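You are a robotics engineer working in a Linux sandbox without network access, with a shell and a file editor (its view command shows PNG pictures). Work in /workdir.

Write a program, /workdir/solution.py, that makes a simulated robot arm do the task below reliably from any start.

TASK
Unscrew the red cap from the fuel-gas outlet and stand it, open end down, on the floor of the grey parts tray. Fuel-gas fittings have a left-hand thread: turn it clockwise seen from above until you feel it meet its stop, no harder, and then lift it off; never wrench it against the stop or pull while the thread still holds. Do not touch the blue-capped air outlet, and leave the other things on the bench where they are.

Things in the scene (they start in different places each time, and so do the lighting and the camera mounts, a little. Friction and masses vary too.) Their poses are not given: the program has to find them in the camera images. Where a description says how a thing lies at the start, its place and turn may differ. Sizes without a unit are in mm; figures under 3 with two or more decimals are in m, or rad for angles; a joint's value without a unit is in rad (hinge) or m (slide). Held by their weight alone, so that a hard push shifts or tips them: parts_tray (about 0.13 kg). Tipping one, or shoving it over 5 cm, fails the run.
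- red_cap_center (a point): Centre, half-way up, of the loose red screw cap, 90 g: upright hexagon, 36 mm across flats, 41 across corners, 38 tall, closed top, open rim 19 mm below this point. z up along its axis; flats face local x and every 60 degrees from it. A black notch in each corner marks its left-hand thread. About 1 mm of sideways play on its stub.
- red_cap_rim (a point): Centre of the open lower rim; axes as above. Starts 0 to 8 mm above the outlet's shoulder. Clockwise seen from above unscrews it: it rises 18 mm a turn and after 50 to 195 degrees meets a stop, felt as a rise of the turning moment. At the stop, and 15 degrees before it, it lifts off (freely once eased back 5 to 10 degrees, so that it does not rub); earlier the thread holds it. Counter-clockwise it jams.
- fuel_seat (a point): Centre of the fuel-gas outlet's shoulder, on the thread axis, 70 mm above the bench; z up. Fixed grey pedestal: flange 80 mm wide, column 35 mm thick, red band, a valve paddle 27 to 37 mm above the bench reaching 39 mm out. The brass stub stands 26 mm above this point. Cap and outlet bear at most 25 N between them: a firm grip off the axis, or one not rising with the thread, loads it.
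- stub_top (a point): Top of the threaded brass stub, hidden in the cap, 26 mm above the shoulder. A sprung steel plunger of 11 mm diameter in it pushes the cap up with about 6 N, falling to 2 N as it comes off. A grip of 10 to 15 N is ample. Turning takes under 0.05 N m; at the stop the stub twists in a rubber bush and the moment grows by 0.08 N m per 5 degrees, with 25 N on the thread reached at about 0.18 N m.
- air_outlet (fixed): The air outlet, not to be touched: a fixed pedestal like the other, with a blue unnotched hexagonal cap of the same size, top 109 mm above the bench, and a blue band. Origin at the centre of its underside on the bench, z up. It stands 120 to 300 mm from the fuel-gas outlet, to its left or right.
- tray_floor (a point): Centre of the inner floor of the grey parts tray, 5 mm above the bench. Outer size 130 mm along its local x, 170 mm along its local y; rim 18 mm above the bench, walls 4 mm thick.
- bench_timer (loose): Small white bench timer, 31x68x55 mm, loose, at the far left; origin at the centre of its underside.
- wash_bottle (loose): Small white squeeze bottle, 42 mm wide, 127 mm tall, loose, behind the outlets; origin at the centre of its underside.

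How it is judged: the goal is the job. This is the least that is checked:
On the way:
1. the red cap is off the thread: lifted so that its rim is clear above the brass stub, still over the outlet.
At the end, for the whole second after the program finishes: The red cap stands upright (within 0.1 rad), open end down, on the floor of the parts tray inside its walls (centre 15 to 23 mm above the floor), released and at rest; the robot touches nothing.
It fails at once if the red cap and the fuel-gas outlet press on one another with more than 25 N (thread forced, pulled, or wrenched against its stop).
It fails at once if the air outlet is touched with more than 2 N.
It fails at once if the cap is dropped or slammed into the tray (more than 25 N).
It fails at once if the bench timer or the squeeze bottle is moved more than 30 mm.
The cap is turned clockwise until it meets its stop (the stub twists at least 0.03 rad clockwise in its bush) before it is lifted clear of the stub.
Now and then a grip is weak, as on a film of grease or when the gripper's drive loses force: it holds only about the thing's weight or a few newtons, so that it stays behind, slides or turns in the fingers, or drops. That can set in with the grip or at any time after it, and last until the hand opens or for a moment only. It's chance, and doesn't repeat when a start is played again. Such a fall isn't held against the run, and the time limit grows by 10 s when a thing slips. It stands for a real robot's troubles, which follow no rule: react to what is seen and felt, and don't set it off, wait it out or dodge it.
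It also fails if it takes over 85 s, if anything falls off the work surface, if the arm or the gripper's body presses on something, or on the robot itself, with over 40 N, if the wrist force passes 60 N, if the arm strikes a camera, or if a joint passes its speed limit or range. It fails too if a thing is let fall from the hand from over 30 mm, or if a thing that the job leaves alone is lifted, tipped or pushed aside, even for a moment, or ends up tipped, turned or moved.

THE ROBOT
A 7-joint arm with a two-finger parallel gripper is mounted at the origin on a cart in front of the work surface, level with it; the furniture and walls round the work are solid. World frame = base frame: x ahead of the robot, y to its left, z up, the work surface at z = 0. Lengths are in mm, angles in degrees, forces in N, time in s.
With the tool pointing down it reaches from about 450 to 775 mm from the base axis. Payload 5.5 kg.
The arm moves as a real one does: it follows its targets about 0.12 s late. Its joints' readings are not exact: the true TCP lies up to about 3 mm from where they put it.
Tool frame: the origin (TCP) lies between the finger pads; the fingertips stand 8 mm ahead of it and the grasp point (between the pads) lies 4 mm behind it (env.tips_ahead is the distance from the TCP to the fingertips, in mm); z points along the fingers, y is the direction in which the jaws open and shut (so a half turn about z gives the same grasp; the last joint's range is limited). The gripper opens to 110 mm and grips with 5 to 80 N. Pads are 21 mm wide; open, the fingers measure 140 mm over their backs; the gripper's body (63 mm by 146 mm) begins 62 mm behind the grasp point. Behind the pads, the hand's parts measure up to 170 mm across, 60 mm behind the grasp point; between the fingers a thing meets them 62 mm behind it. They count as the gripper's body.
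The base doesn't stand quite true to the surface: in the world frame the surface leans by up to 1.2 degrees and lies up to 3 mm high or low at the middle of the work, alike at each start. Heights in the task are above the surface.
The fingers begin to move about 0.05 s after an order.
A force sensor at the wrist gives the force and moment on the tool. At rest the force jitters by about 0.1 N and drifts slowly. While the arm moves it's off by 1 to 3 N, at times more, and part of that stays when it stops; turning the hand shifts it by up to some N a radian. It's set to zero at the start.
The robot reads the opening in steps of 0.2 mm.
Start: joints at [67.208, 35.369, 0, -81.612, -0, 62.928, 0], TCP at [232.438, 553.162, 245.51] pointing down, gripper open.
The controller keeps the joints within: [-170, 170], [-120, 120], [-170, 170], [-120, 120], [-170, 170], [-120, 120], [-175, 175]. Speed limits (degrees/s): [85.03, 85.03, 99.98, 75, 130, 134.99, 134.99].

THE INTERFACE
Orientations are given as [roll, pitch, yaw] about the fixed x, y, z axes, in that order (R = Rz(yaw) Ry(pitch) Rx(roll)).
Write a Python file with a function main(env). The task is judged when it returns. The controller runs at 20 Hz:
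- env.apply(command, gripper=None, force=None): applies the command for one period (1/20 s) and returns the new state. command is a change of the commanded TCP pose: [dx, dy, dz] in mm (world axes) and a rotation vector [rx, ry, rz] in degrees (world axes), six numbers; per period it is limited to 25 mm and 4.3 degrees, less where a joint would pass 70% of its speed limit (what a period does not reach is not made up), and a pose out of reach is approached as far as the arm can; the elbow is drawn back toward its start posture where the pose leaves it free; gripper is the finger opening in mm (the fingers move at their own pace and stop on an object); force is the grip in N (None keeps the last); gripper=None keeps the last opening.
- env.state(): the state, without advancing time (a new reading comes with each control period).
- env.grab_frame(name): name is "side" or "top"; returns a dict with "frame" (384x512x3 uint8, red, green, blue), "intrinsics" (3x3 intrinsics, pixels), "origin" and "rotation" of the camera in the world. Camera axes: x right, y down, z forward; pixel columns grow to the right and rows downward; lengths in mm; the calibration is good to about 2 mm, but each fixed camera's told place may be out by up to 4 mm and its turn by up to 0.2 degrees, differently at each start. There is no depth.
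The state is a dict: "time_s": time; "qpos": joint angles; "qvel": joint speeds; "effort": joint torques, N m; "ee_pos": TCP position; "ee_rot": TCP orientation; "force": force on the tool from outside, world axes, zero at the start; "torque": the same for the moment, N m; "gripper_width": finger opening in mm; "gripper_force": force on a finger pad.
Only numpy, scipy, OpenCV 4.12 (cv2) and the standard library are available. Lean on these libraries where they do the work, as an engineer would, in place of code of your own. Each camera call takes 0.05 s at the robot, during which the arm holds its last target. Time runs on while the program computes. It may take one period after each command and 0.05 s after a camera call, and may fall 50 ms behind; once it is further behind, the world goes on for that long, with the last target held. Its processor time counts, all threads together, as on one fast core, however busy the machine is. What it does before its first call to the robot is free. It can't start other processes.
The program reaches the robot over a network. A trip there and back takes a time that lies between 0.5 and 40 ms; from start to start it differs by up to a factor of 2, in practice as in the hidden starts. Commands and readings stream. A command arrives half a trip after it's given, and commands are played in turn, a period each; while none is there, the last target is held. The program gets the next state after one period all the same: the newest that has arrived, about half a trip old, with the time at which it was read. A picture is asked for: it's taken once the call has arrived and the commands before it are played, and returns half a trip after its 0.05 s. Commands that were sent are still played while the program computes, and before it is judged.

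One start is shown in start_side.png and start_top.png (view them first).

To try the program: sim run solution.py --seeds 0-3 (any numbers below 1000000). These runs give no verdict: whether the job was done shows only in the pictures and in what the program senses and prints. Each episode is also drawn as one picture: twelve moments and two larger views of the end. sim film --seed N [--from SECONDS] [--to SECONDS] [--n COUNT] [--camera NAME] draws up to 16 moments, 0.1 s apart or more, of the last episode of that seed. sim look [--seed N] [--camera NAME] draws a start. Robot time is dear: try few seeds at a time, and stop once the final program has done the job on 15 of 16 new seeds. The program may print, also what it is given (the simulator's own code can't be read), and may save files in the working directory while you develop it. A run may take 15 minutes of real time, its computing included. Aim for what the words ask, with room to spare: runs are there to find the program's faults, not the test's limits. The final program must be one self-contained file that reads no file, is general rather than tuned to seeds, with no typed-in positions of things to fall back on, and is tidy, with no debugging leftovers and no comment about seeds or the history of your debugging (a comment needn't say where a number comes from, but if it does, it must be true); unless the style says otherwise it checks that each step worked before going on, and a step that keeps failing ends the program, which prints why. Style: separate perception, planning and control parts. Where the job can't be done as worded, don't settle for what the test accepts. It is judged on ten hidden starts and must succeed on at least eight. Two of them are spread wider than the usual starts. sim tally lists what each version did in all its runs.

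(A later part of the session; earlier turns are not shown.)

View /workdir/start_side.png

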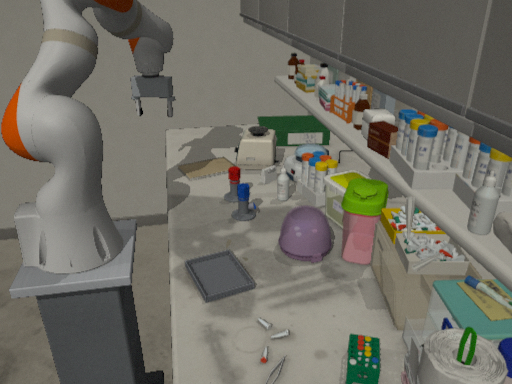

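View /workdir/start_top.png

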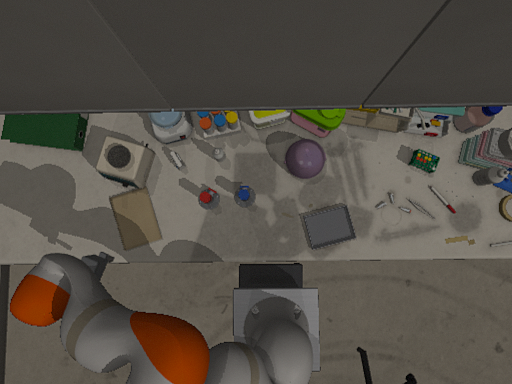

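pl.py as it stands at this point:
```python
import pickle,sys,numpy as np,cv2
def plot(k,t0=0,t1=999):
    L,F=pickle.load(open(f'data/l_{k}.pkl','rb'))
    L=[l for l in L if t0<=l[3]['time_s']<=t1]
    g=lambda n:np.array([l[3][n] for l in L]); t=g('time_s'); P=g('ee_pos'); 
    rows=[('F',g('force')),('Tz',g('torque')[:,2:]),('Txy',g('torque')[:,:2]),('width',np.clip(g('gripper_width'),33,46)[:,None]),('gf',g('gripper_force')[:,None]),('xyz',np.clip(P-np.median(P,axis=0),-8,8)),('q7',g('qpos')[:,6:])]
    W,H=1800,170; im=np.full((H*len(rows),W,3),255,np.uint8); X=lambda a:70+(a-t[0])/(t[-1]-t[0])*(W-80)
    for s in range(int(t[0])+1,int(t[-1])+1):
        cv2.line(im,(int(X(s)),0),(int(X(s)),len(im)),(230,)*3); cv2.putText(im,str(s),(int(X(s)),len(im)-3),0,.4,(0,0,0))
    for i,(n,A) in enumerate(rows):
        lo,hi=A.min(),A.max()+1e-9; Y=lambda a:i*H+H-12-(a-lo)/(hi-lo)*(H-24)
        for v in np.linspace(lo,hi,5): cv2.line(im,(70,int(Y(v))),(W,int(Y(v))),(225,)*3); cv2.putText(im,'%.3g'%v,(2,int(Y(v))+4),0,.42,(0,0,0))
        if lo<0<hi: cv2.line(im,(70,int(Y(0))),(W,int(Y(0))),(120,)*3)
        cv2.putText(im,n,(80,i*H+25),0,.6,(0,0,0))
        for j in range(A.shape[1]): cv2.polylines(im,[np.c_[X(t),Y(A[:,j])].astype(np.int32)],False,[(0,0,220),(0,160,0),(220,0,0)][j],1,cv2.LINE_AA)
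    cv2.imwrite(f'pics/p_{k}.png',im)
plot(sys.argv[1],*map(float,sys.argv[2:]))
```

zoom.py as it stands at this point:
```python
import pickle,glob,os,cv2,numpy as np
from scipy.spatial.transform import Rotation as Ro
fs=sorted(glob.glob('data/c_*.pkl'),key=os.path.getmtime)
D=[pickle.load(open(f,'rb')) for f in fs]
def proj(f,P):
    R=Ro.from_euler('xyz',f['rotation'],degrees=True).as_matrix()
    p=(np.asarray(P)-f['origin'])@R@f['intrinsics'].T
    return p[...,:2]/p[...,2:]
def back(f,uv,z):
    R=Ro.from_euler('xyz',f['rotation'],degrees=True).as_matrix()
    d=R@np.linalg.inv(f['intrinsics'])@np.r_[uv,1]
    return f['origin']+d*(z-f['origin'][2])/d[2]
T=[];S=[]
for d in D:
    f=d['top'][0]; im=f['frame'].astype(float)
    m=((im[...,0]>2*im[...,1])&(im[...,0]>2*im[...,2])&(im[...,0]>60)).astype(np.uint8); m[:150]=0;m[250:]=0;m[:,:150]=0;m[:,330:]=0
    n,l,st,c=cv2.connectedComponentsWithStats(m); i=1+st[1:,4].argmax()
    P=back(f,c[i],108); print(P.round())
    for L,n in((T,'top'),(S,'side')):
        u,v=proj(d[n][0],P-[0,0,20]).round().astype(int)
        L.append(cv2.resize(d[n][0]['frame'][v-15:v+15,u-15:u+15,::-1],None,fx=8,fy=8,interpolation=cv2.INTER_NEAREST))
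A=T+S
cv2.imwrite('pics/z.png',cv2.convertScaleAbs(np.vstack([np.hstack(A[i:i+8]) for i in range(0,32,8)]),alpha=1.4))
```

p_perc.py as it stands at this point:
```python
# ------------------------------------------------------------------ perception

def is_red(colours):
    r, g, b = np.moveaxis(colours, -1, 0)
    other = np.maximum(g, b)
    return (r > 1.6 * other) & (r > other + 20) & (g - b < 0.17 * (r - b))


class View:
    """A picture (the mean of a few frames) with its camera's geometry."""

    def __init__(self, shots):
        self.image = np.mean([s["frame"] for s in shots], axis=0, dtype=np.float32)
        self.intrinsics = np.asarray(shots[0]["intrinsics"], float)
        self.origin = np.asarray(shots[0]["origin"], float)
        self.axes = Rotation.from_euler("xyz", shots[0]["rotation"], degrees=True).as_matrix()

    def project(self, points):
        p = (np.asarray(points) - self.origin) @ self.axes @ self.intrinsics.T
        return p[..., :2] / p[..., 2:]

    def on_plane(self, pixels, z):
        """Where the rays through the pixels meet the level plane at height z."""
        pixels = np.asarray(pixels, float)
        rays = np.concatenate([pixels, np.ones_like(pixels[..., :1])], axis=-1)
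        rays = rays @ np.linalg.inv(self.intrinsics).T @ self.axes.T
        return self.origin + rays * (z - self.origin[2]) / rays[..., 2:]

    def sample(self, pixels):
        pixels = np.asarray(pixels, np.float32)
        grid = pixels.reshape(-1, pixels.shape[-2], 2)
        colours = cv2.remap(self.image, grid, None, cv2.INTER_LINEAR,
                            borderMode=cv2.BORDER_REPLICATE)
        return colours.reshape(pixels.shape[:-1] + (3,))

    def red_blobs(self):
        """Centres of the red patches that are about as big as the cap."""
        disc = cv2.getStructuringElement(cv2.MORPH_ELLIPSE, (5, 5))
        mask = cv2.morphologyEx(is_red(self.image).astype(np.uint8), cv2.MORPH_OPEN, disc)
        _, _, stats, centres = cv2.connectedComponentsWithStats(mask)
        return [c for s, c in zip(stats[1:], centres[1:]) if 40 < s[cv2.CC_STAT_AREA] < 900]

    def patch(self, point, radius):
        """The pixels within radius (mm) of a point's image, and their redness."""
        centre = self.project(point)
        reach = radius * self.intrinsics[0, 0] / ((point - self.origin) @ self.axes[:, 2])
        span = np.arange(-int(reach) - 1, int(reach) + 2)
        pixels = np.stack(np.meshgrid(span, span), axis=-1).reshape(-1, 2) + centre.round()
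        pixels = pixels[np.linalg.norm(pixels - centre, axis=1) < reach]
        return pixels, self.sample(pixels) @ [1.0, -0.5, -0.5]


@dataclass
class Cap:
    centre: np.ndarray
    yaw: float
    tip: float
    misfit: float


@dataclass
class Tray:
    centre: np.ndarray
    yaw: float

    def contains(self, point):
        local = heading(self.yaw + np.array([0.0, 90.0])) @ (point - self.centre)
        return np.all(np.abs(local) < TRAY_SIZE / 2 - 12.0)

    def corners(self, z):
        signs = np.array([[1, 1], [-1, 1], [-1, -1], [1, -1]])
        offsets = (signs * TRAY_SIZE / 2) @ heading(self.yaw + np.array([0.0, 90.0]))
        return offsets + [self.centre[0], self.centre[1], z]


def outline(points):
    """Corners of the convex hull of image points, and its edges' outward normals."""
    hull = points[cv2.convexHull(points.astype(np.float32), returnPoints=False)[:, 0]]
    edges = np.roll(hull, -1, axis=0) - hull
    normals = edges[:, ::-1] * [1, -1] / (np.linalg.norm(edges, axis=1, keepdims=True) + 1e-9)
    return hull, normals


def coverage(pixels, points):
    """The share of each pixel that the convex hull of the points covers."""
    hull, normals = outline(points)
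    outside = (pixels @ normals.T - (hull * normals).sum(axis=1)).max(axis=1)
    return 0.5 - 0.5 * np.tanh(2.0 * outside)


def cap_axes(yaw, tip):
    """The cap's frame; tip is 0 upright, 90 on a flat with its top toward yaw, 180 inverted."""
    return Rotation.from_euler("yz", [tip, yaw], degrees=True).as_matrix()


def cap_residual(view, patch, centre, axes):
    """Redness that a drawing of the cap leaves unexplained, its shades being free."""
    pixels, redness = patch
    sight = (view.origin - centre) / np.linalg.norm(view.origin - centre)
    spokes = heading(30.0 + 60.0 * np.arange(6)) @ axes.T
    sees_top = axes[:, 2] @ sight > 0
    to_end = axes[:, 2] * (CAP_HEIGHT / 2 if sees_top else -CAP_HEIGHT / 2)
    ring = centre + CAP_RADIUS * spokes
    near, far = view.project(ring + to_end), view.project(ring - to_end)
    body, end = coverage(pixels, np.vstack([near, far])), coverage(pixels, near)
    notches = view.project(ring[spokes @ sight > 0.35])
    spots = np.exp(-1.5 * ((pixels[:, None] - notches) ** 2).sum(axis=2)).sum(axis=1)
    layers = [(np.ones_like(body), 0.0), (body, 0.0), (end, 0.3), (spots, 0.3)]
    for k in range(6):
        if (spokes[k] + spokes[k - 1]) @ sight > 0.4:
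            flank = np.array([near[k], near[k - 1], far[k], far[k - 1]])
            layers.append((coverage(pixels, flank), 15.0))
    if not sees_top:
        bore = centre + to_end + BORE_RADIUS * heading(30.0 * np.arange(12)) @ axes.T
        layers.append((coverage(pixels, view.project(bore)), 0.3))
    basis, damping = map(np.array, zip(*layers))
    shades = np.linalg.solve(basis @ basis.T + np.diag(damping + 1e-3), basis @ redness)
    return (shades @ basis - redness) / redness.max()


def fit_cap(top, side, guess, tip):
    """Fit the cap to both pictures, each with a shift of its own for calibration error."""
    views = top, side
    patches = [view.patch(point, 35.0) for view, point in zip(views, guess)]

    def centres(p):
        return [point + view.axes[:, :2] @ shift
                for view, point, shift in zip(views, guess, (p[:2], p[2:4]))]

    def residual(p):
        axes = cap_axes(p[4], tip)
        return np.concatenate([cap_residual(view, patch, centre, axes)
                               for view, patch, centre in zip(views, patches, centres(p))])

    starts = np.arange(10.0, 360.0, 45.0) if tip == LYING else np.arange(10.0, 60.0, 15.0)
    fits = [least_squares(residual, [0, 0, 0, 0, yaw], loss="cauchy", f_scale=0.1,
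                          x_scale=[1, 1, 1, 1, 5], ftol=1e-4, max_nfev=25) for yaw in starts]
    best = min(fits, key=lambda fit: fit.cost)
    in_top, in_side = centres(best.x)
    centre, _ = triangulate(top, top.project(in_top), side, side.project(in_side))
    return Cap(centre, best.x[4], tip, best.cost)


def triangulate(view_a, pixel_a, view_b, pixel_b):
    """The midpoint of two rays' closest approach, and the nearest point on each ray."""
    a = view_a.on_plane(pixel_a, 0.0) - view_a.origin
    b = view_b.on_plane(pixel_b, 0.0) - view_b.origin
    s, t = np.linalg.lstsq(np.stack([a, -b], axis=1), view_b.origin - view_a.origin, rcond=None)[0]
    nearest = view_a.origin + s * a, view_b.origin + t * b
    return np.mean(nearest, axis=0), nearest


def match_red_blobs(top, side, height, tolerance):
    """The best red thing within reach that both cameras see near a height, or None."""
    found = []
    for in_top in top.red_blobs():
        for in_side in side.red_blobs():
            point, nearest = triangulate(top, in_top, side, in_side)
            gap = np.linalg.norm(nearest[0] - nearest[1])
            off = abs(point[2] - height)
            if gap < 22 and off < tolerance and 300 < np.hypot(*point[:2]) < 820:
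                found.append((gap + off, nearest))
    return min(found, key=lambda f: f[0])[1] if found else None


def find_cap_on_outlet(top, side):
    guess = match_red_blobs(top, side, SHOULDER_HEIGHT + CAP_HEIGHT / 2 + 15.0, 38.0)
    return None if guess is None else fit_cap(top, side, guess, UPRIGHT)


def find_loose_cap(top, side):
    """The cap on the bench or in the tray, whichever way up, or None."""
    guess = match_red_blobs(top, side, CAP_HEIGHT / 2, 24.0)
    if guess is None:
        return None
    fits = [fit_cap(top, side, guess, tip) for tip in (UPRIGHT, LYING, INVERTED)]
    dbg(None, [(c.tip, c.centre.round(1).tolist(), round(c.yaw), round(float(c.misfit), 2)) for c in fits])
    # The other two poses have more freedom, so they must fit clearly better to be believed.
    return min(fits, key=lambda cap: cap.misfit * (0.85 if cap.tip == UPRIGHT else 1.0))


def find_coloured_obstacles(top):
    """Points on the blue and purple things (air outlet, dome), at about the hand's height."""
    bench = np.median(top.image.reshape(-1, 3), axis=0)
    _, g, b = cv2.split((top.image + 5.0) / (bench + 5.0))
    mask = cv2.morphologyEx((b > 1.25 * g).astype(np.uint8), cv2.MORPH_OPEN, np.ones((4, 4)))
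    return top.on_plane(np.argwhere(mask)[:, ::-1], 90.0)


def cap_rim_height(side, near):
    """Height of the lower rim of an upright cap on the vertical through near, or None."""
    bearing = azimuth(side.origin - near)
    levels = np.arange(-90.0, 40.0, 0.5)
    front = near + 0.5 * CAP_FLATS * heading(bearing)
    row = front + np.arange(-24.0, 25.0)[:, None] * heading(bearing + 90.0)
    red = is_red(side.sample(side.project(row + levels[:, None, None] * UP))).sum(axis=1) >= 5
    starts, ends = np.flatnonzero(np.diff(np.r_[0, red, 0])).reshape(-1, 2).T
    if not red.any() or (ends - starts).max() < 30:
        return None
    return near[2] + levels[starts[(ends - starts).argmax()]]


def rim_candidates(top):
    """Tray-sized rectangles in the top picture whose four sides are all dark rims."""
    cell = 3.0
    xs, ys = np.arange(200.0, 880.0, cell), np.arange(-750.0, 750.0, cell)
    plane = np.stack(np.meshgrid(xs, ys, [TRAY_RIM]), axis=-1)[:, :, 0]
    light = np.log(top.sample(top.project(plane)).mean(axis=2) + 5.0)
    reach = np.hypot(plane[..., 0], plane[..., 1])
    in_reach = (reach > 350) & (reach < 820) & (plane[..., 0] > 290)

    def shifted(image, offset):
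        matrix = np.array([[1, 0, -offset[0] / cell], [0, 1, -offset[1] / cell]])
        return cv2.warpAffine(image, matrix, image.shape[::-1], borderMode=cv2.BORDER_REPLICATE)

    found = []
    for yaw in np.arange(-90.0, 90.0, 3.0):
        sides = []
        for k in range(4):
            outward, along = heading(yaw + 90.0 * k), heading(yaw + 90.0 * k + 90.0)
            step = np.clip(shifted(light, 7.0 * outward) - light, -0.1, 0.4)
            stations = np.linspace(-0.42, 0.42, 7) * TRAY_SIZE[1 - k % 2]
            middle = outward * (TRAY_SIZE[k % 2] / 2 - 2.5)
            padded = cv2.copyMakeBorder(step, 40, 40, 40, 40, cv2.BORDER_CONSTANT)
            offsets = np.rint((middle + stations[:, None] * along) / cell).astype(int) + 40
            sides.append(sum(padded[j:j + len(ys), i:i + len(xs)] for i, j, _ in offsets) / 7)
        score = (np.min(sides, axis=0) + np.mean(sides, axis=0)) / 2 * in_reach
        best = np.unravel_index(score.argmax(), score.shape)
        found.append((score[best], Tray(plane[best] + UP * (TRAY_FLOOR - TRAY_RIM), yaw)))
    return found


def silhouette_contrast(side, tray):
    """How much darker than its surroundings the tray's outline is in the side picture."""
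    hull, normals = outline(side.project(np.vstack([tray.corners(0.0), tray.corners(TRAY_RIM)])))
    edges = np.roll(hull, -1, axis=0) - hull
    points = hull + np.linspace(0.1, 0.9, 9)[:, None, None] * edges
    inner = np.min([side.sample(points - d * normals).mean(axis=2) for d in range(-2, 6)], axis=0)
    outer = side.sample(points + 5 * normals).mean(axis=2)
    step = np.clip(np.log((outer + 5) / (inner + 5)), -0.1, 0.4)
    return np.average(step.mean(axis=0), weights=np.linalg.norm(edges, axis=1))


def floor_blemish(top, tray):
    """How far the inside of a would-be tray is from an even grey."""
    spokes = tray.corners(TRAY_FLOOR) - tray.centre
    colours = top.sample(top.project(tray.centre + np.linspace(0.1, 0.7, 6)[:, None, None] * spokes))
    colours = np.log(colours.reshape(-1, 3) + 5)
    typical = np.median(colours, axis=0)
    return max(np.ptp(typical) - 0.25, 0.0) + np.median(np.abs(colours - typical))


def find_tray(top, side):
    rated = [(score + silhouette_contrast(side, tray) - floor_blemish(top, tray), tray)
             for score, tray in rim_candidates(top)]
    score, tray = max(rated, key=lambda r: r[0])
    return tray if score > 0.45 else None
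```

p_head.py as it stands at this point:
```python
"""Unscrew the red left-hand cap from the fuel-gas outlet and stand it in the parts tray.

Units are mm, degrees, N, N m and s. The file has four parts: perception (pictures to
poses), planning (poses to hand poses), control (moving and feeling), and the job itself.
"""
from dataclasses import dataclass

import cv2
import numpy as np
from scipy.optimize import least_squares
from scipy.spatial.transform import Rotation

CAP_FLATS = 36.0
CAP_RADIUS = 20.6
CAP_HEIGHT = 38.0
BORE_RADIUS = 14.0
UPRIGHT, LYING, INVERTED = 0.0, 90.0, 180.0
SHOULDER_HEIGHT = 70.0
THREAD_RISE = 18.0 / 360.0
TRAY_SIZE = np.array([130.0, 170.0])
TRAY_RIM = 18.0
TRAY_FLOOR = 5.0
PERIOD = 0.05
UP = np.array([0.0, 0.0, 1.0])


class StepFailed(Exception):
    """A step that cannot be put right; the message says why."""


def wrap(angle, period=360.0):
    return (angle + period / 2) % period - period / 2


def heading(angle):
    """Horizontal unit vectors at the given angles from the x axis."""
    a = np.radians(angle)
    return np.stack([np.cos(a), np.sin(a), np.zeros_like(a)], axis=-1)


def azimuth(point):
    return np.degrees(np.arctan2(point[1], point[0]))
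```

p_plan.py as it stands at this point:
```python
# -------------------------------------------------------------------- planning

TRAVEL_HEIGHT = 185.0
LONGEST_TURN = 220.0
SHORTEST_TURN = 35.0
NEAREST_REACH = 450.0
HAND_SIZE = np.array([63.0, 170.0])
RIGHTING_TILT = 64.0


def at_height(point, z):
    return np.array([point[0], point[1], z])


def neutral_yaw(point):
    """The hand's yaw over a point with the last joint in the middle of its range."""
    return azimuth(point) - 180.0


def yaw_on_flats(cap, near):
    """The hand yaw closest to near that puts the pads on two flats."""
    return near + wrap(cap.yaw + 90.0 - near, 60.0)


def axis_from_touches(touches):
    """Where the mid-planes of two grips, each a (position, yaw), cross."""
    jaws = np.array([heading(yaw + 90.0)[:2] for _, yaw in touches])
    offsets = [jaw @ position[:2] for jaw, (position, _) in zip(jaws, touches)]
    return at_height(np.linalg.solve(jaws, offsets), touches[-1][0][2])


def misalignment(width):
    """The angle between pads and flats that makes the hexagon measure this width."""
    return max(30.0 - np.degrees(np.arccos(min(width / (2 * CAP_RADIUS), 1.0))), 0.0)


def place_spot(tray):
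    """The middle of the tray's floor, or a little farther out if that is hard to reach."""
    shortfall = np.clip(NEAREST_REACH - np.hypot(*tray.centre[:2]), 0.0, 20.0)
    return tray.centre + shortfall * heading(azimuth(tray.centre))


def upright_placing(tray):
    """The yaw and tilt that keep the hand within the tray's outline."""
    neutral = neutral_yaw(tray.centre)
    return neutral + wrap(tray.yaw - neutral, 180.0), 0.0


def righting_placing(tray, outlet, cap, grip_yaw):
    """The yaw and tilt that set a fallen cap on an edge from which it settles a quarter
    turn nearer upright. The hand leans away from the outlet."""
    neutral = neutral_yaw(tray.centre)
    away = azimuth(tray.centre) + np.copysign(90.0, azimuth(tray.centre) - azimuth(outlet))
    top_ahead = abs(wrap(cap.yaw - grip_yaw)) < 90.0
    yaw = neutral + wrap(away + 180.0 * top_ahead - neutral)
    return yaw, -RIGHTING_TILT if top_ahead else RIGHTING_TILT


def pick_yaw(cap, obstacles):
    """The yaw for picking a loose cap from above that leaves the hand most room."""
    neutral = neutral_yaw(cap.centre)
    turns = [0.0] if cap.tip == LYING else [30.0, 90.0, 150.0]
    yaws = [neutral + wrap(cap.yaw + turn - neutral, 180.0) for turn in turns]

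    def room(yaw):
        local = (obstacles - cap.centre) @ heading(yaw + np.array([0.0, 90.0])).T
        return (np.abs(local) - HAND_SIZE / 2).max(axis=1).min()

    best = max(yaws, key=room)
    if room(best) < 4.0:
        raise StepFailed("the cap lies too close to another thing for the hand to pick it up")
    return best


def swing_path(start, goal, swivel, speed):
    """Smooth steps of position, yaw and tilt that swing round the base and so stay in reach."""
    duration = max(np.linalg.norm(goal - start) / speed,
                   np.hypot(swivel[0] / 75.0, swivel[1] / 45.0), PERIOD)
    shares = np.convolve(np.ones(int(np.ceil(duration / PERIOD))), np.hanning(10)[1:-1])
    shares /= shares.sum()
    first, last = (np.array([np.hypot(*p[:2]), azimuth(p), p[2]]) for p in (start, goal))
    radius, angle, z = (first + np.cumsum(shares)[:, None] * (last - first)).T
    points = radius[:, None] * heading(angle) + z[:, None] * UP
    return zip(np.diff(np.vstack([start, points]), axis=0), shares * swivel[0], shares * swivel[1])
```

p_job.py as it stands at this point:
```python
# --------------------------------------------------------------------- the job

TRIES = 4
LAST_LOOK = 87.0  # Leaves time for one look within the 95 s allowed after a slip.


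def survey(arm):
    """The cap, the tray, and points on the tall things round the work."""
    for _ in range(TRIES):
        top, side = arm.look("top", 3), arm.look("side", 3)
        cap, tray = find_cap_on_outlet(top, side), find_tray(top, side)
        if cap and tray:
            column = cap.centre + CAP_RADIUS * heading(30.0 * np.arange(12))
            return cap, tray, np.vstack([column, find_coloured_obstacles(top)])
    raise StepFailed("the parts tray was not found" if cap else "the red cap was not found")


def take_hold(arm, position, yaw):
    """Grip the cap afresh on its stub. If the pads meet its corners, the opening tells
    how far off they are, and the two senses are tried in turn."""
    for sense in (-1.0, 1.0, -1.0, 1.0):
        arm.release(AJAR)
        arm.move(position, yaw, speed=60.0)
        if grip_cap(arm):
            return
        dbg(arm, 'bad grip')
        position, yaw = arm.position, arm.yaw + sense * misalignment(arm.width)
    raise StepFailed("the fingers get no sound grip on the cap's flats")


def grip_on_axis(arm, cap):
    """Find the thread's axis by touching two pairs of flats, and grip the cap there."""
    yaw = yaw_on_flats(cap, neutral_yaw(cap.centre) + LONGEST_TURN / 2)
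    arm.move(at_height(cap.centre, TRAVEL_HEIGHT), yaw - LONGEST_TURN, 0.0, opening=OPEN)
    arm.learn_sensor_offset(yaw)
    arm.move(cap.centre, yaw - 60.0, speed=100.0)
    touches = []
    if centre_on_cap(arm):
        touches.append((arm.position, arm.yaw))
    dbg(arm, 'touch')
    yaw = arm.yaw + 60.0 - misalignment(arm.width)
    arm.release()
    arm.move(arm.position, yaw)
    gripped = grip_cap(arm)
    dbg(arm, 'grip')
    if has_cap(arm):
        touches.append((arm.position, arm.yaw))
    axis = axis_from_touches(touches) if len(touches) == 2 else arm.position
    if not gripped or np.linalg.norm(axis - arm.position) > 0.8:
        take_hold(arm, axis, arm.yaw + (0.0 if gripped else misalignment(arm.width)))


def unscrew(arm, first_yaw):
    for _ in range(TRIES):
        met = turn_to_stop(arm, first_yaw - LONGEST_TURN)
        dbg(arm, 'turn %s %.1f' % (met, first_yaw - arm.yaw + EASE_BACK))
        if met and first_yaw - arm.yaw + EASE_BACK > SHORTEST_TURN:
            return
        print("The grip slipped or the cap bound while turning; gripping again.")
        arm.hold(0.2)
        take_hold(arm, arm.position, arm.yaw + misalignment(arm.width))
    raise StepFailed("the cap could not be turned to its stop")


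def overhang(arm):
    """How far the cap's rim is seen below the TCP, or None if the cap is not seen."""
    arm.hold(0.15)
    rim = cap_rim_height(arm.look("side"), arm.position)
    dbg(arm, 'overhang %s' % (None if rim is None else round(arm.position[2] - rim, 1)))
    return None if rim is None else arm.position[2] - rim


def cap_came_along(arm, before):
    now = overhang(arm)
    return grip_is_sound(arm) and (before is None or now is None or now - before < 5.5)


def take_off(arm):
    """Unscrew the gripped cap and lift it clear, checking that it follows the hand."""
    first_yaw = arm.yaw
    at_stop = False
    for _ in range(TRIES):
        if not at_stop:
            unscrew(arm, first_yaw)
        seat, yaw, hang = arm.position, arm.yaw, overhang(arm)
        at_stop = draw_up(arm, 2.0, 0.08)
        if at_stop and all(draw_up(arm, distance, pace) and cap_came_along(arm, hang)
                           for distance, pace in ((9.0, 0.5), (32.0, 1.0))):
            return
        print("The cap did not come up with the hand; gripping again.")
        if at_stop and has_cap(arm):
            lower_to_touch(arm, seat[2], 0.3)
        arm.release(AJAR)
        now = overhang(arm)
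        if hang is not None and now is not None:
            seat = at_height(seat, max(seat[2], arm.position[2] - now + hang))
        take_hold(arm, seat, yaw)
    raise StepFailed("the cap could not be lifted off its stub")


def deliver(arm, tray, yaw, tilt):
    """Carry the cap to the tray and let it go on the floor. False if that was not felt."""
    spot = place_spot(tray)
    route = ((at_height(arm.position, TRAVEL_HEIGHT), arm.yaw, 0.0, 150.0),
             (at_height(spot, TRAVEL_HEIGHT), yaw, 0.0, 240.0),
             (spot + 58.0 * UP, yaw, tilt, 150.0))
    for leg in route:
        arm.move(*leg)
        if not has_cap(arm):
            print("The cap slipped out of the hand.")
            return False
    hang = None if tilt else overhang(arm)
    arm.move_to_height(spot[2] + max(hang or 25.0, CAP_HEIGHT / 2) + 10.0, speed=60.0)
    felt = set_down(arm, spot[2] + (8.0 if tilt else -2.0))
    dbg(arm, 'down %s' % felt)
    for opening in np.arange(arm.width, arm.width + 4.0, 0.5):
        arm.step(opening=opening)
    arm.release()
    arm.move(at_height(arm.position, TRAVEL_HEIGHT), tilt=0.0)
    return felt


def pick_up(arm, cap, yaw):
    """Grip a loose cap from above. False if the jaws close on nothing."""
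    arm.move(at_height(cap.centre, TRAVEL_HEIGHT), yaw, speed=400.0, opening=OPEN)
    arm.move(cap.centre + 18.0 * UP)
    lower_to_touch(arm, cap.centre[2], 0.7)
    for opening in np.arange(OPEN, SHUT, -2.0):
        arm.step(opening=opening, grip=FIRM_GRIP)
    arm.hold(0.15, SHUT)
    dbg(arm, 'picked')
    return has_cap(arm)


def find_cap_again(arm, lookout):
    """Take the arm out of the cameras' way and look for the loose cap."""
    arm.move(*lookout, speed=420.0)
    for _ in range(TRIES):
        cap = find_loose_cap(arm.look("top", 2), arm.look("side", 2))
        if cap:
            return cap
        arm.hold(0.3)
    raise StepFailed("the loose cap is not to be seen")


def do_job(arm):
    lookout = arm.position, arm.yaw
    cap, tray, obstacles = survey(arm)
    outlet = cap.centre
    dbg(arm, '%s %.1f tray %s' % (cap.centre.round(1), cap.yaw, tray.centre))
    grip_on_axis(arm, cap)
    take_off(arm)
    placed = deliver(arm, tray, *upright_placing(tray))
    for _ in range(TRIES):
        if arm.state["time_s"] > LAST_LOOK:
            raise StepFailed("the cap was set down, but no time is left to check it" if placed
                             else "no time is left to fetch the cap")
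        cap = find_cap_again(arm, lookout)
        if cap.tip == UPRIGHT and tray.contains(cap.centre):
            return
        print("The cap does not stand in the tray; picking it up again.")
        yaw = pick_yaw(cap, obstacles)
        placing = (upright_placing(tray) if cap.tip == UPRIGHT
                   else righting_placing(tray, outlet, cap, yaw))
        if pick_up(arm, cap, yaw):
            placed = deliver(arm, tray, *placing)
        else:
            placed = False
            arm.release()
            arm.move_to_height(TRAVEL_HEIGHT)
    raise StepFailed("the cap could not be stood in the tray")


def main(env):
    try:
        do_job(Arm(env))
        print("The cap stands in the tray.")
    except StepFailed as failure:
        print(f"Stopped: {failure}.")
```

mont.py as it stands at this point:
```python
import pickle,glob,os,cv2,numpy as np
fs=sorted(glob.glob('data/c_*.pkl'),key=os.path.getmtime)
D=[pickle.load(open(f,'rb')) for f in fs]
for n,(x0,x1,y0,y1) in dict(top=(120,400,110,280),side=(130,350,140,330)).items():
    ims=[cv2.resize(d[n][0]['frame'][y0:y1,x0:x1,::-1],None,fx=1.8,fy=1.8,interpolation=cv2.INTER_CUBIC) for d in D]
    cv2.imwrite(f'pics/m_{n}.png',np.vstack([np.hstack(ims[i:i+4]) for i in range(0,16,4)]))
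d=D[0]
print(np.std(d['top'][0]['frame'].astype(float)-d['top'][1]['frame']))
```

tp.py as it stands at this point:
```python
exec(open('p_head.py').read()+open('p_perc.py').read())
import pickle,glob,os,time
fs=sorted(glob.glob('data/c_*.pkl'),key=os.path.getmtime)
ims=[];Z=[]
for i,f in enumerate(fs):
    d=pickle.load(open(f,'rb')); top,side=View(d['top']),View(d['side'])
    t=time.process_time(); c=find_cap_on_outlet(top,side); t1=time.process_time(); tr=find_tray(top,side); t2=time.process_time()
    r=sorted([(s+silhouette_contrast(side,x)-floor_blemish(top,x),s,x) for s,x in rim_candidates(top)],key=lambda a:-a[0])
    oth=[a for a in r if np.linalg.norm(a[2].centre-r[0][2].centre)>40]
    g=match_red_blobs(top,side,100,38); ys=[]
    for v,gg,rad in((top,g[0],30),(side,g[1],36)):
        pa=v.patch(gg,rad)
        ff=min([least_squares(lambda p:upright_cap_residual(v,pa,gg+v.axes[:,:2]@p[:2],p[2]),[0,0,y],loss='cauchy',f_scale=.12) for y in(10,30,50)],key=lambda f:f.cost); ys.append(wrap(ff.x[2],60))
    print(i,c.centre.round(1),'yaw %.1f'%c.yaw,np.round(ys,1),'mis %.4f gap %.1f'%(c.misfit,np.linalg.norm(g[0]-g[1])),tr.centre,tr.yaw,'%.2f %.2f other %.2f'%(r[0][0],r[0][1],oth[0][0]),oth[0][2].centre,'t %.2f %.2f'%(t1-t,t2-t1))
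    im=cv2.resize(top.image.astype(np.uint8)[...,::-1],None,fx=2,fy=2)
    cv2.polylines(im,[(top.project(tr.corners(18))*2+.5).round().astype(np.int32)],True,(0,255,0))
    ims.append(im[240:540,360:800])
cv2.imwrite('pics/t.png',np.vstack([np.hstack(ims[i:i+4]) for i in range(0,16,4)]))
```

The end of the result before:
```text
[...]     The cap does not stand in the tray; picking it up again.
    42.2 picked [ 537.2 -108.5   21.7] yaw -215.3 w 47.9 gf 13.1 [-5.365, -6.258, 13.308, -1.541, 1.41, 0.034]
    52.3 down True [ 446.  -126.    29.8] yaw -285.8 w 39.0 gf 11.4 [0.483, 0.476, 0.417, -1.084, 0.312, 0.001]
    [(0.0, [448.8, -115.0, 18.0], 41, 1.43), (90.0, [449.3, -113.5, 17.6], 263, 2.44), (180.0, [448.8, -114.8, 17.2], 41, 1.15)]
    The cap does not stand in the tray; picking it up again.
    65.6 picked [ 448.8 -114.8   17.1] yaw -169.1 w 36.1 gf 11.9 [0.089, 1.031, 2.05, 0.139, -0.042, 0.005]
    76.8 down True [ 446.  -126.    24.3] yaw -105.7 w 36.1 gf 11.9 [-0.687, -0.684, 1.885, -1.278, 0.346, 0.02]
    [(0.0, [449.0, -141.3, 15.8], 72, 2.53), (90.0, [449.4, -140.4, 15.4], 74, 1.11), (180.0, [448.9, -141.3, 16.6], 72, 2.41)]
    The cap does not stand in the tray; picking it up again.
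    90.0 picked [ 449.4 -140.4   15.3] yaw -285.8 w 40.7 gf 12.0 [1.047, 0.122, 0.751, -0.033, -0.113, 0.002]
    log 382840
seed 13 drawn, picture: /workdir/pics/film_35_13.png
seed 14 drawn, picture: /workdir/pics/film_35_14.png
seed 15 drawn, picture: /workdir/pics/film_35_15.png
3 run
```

```bash
cd /workdir; cat > tl.py <<'E'
exec(open('p_head.py').read()+open('p_perc.py').read())
import pickle,sys
def dbg(a,m): print(m)
T=[];S=[]
for k in sys.argv[1:]:
    L,F=pickle.load(open(k,'rb')); F=F[6:]
    for i in range(len(F)-3):
        if [f[0] for f in F[i:i+4]]==['top','top','side','side']:
            top,side=View([f[2] for f in F[i:i+2]]),View([f[2] for f in F[i+2:i+4]]); c=find_loose_cap(top,side); print('  ->',c.tip,round(c.yaw))
            for A,v in((T,top),(S,side)):
                u,w=v.project(c.centre).round().astype(int)
                A.append(cv2.resize(v.image[w-18:w+18,u-18:u+18,::-1],None,fx=6.5,fy=6.5,interpolation=cv2.INTER_NEAREST))
cv2.imwrite('pics/z.png',cv2.convertScaleAbs(np.vstack([np.hstack(T),np.hstack(S)]),alpha=1.4))
E
for k in 404325 380485 382840; do cp data/l_$k.pkl data/drop_$k.pkl; done
python3 tl.py data/drop_{404325,380485,382840}.pkl >/dev/null; python3 pl.py 382840 39 56
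```

View /workdir/pics/z.png

View /workdir/pics/film_35_15.png

View /workdir/pics/p_382840.png

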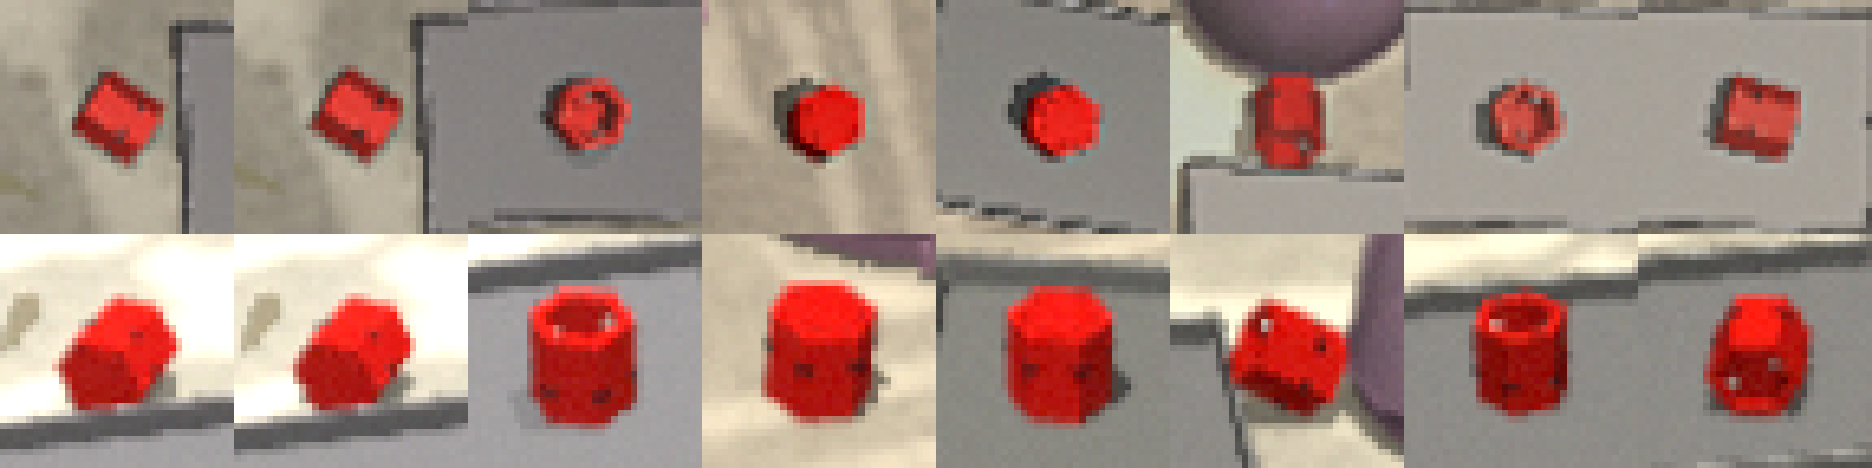

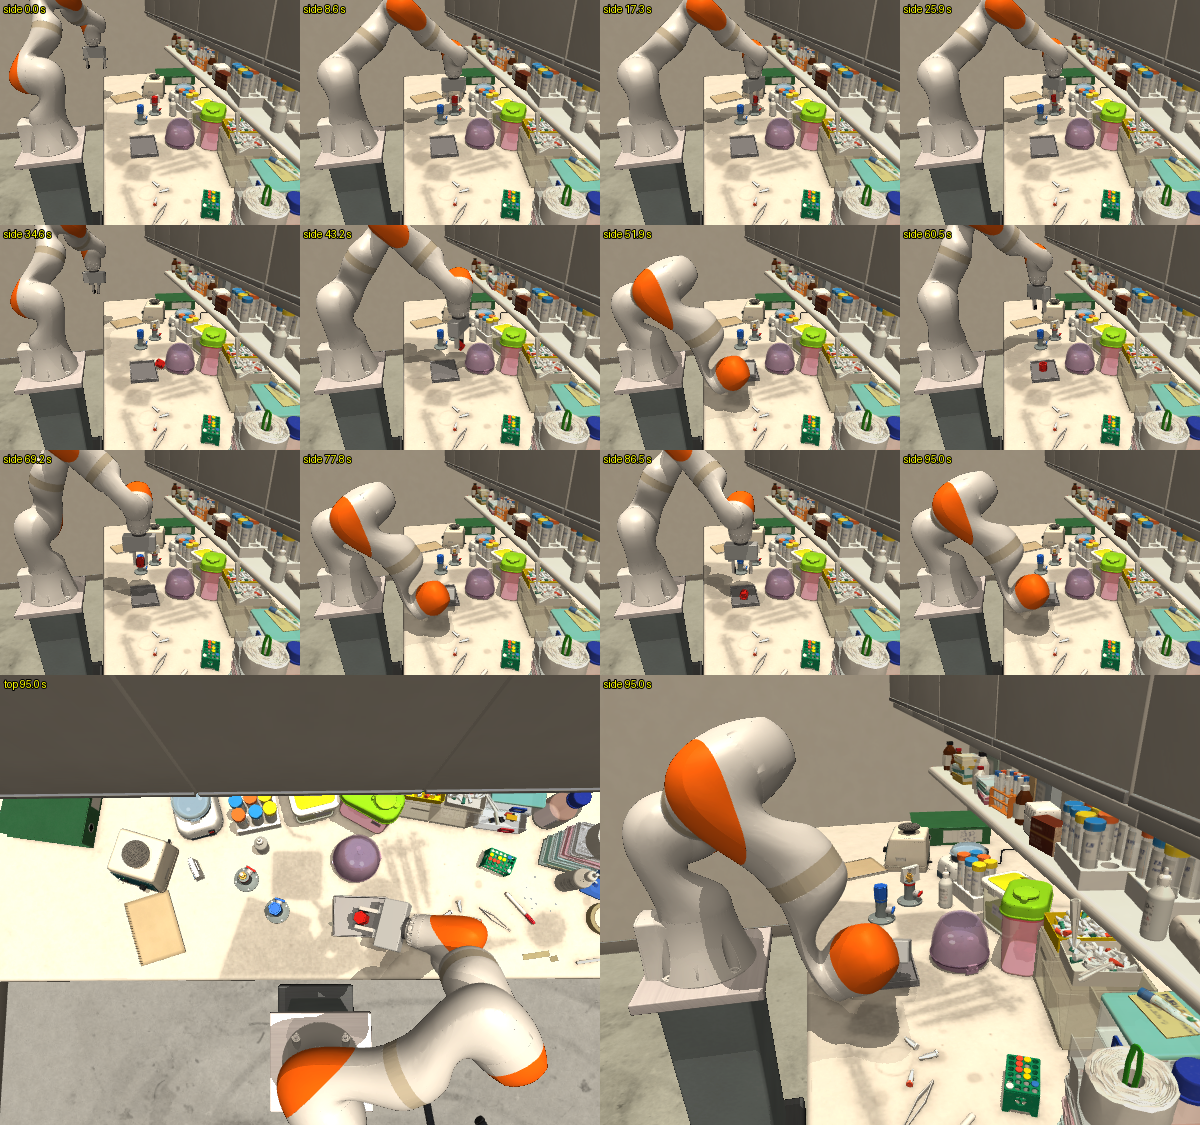

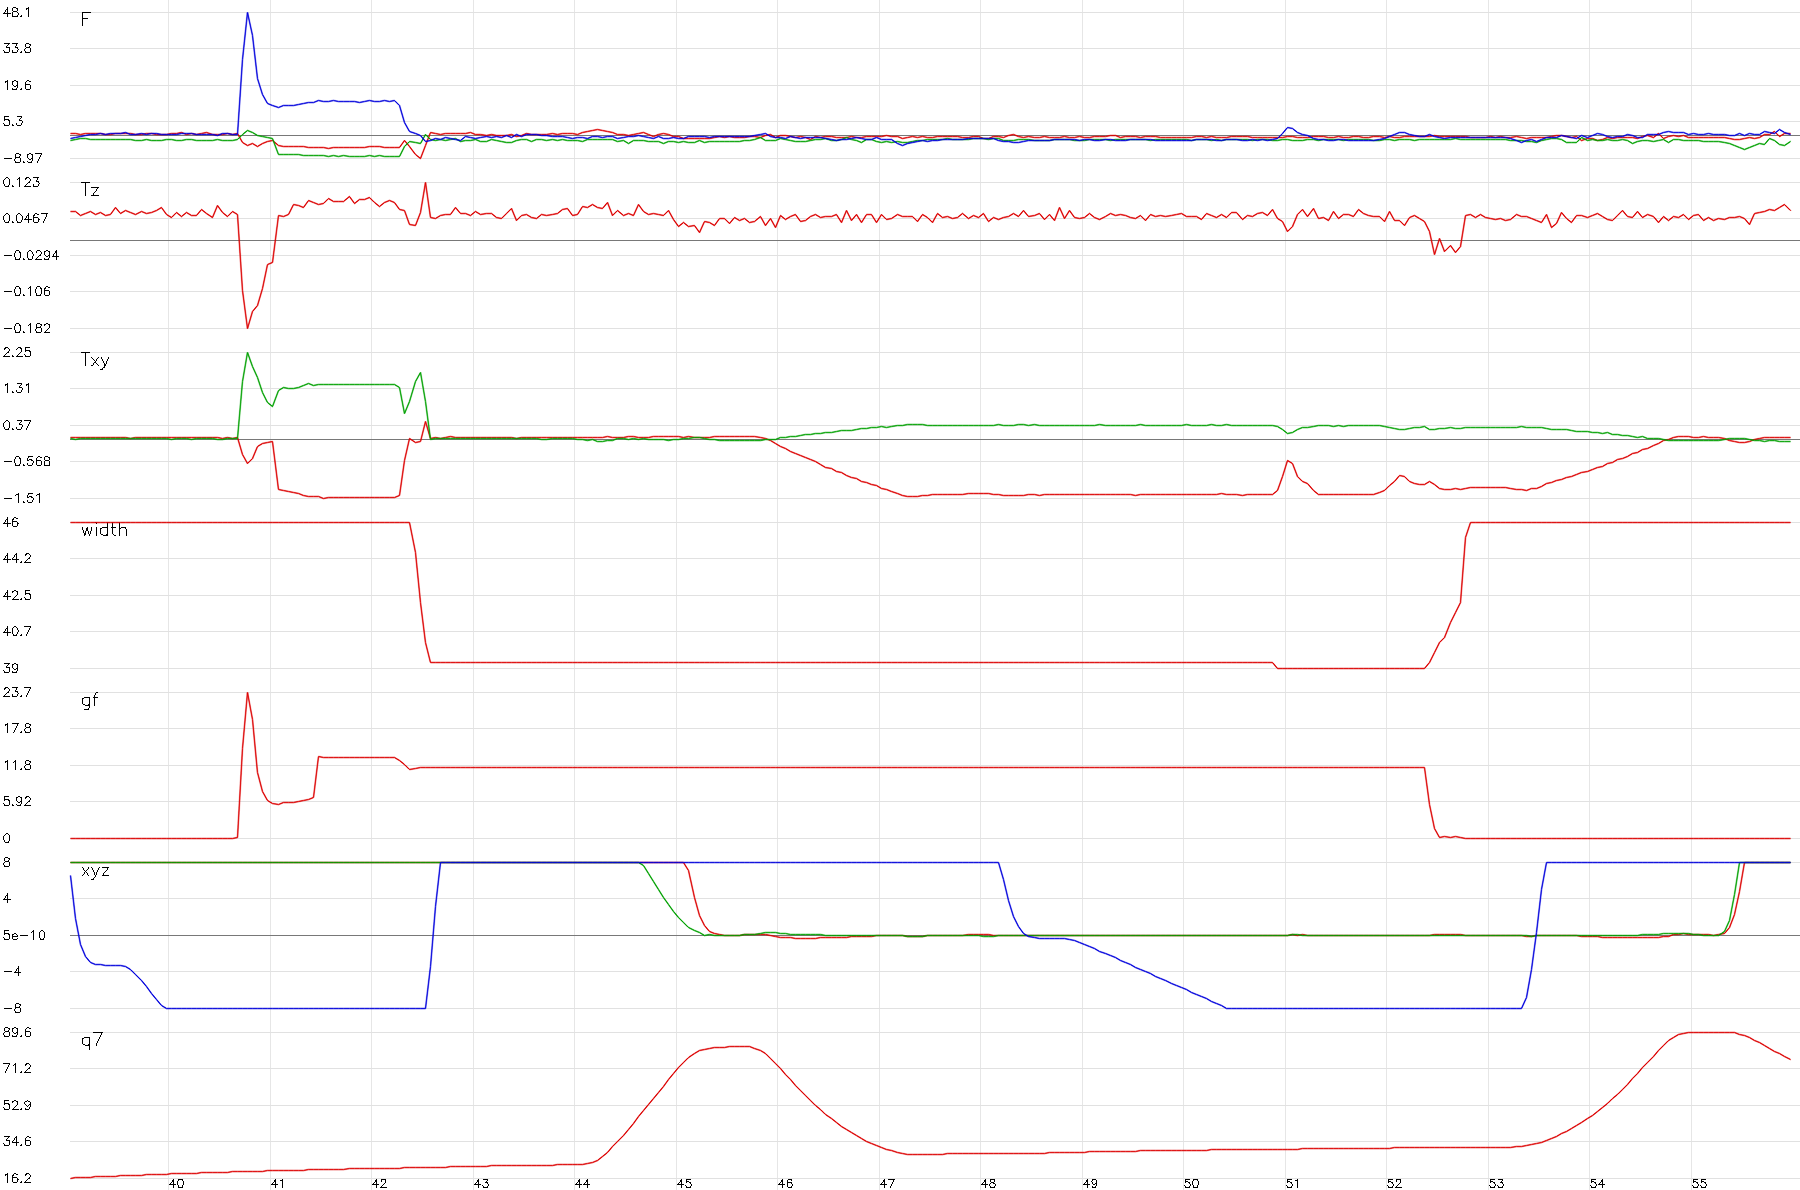

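```bash
cd /workdir; cat > sub.py <<'E'
def sub(f,*pairs):
    s=open(f).read()
    for a,b in pairs:
        assert a in s,(f,a); s=s.replace(a,b,1)
    open(f,'w').write(s)
def cut(f,a,b,new):
    s=open(f).read(); i=s.index(a); j=s.index(b,i); open(f,'w').write(s[:i]+new+s[j:])
E
python3 - <<'E'
from sub import *
cut('p_perc.py','    if not sees_top:','    basis, damping','')
sub('p_perc.py',('''    sees_top = axes[:, 2] @ sight > 0
    to_end = axes[:, 2] * (CAP_HEIGHT / 2 if sees_top else -CAP_HEIGHT / 2)
''','''    to_end = axes[:, 2] * np.copysign(CAP_HEIGHT / 2, axes[:, 2] @ sight)
'''),('90 on a flat with its top toward yaw','90 on a flat with its axis along yaw'),
('np.arange(10.0, 360.0, 45.0)','np.arange(10.0, 180.0, 30.0)'))
cut('p_perc.py','def find_loose_cap','def find_coloured','''def shows_open_end(view, near, axes):
    """Whether the end of the cap that faces a camera is the open one: the top looks even."""
    patch = view.patch(near, 40.0)
    fit = least_squares(lambda p: cap_residual(view, patch, near + view.axes[:, :2] @ p, axes),
                        [0.0, 0.0], loss="soft_l1", f_scale=0.1, ftol=1e-4)
    centre = near + view.axes[:, :2] @ fit.x
    end = centre + axes[:, 2] * np.copysign(CAP_HEIGHT / 2, axes[:, 2] @ (view.origin - centre))
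    disc = np.linspace(3.0, BORE_RADIUS, 5)[:, None, None] * heading(15.0 * np.arange(24))
    light = np.log(view.sample(view.project(end + disc @ axes.T)).sum(axis=2) + 15.0)
    dbg(None, 'uneven %.3f' % np.std(light))
    return np.std(light) > 0.07


def find_loose_cap(top, side):
    """The cap on the bench or in the tray, whichever way up, or None."""
    guess = match_red_blobs(top, side, CAP_HEIGHT / 2 - 3.0, 27.0)
    if guess is None:
        return None
    fits = [fit_cap(top, side, guess, tip) for tip in (UPRIGHT, LYING)]
    dbg(None, [(c.tip, c.centre.round(1).tolist(), round(c.yaw), round(float(c.misfit), 2)) for c in fits])
    cap = min(fits, key=lambda fit: fit.misfit)
    if cap.tip == UPRIGHT and all(shows_open_end(view, cap.centre, cap_axes(cap.yaw, UPRIGHT))
                                  for view in (top, side)):
        cap.tip = INVERTED
    return cap


''')
sub('p_head.py',('BORE_RADIUS = 14.0','BORE_RADIUS = 13.5'))
sub('p_plan.py',('(tray, outlet, cap, grip_yaw):','(tray, outlet, top_ahead):'),('    top_ahead = abs(wrap(cap.yaw - grip_yaw)) < 90.0\n',''),
('The hand leans away from the outlet."""','The hand leans away from the outlet. top_ahead says that the\n    cap\'s closed top points along the hand\'s x axis."""'))
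cut('p_job.py','def deliver','    hang = None if tilt','''def top_points_ahead(arm):
    """Whether the closed top of a cap held on its side points along the hand's x axis."""
    side = arm.look("side", 2)
    camera_ahead = heading(arm.yaw) @ (side.origin - arm.position) > 0
    return camera_ahead != shows_open_end(side, arm.position, cap_axes(arm.yaw, LYING))


def carry(arm, position, yaw=None, tilt=None, speed=150.0):
    arm.move(position, yaw, tilt, speed)
    if not has_cap(arm):
        print("The cap slipped out of the hand.")
        arm.move(at_height(arm.position, TRAVEL_HEIGHT), tilt=0.0)
    return has_cap(arm)


def deliver(arm, tray, outlet, tip):
    """Carry the cap to the tray and let it go on the floor. False if that was not felt."""
    spot = place_spot(tray)
    if tip == UPRIGHT:
        yaw, tilt = upright_placing(tray)
    else:
        yaw, tilt = min((righting_placing(tray, outlet, ahead) for ahead in (False, True)),
                        key=lambda placing: abs(placing[0] - arm.yaw))
    if not (carry(arm, at_height(arm.position, TRAVEL_HEIGHT))
            and carry(arm, at_height(spot, TRAVEL_HEIGHT), yaw, speed=240.0)):
        return False
    if tip == LYING:
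        yaw, tilt = righting_placing(tray, outlet, top_points_ahead(arm))
        arm.move(arm.position, yaw)
    if not carry(arm, spot + 58.0 * UP, yaw, tilt):
        return False
''')
sub('p_job.py',('placed = deliver(arm, tray, *upright_placing(tray))','placed = deliver(arm, tray, outlet, UPRIGHT)'),
('''        yaw = pick_yaw(cap, obstacles)
        placing = (upright_placing(tray) if cap.tip == UPRIGHT
                   else righting_placing(tray, outlet, cap, yaw))
        if pick_up(arm, cap, yaw):
            placed = deliver(arm, tray, *placing)
''','''        if pick_up(arm, cap, pick_yaw(cap, obstacles)):
            placed = deliver(arm, tray, outlet, cap.tip)
'''))
cut('p_job.py','    lower_to_touch(arm, cap.centre[2], 0.7)','def find_cap_again','''    if lower_to_touch(arm, cap.centre[2], 0.4):
        arm.step(UP)
    for _ in range(2):
        for opening in np.arange(arm.width, SHUT, -2.0):
            arm.step(opening=opening, grip=FIRM_GRIP)
        arm.hold(0.2, SHUT)
        dbg(arm, 'picked')
        if has_cap(arm) and arm.state["gripper_force"] > 0.8 * FIRM_GRIP:
            return True
        arm.release()
    arm.move_to_height(TRAVEL_HEIGHT)
    return False


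''')
sub('p_job.py',('False if the jaws close on nothing.','If the jaws get no grip, rise again and return False.'),
('''        if pick_up(arm, cap, pick_yaw(cap, obstacles)):
            placed = deliver(arm, tray, outlet, cap.tip)
        else:
            placed = False
            arm.release()
            arm.move_to_height(TRAVEL_HEIGHT)
''','''        placed = pick_up(arm, cap, pick_yaw(cap, obstacles)) and deliver(arm, tray, outlet, cap.tip)
'''))
E
cat >> tl.py <<'E'
E
sed -i "s/print('  ->',c.tip,round(c.yaw))/print('  ->',c.tip,round(c.yaw), shows_open_end(side,c.centre,cap_axes(c.yaw,c.tip)))/" tl.py
python3 tl.py data/drop_{404325,380485,382840}.pkl data/l_382456.pkl data/l_386473.pkl
cat > to.py <<'E'
exec(open('p_head.py').read()+open('p_perc.py').read())
import pickle,glob,os
fs=sorted(glob.glob('data/c_*.pkl'),key=os.path.getmtime); ims=[]
for f in fs:
    top=View(pickle.load(open(f,'rb'))['top']); im=top.image.astype(np.uint8)[...,::-1].copy()
    p=top.project(find_coloured_obstacles(top)).round().astype(int); im[p[:,1],p[:,0]]=(0,255,0); ims.append(im[90:290,60:460])
cv2.imwrite('pics/t.png',np.vstack([np.hstack(ims[i:i+4]) for i in range(0,16,4)]))
E
python3 to.py
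```

View /workdir/pics/t.png

```text
[(0.0, [458.4, -119.9, 16.2], 34, 3.19), (90.0, [458.7, -119.5, 15.6], 57, 1.2)]
uneven 0.094
  -> 90.0 57 True
[(0.0, [456.9, -118.4, 15.8], 32, 3.16), (90.0, [456.8, -118.5, 15.7], 57, 1.17)]
uneven 0.075
  -> 90.0 57 True
[(0.0, [446.5, -240.6, 19.8], 11, 1.6), (90.0, [447.7, -239.4, 19.4], 81, 2.54)]
uneven 0.238
uneven 0.199
uneven 0.199
  -> 180.0 11 True
[(0.0, [572.9, -262.1, 6.2], 27, 0.84), (90.0, [573.9, -261.5, 6.6], 78, 2.1)]
uneven 0.043
uneven 0.022
  -> 0.0 27 False
[(0.0, [425.8, -199.6, 13.3], 77, 0.64), (90.0, [425.8, -198.9, 13.5], 82, 2.15)]
uneven 0.047
uneven 0.032
  -> 0.0 77 False
[(0.0, [538.4, -107.2, 22.7], 18, 4.31), (90.0, [536.9, -108.0, 19.2], 149, 2.84)]
uneven 0.088
  -> 90.0 149 True
[(0.0, [448.8, -115.0, 18.0], 41, 1.43), (90.0, [449.2, -113.5, 17.7], 82, 2.44)]
uneven 0.190
uneven 0.213
uneven 0.213
  -> 180.0 41 True
[(0.0, [449.0, -141.3, 15.8], 72, 2.53), (90.0, [449.4, -140.4, 15.3], 74, 1.15)]
uneven 0.183
  -> 90.0 74 True
[(0.0, [340.5, -287.8, 21.4], 37, 0.74), (90.0, [339.8, -287.0, 21.5], 88, 2.34)]
uneven 0.036
uneven 0.015
  -> 0.0 37 False
[(0.0, [485.5, -263.3, 15.3], 88, 0.76), (90.0, [486.1, -262.6, 15.5], 82, 2.16)]
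uneven 0.056
uneven 0.037
  -> 0.0 88 False
```

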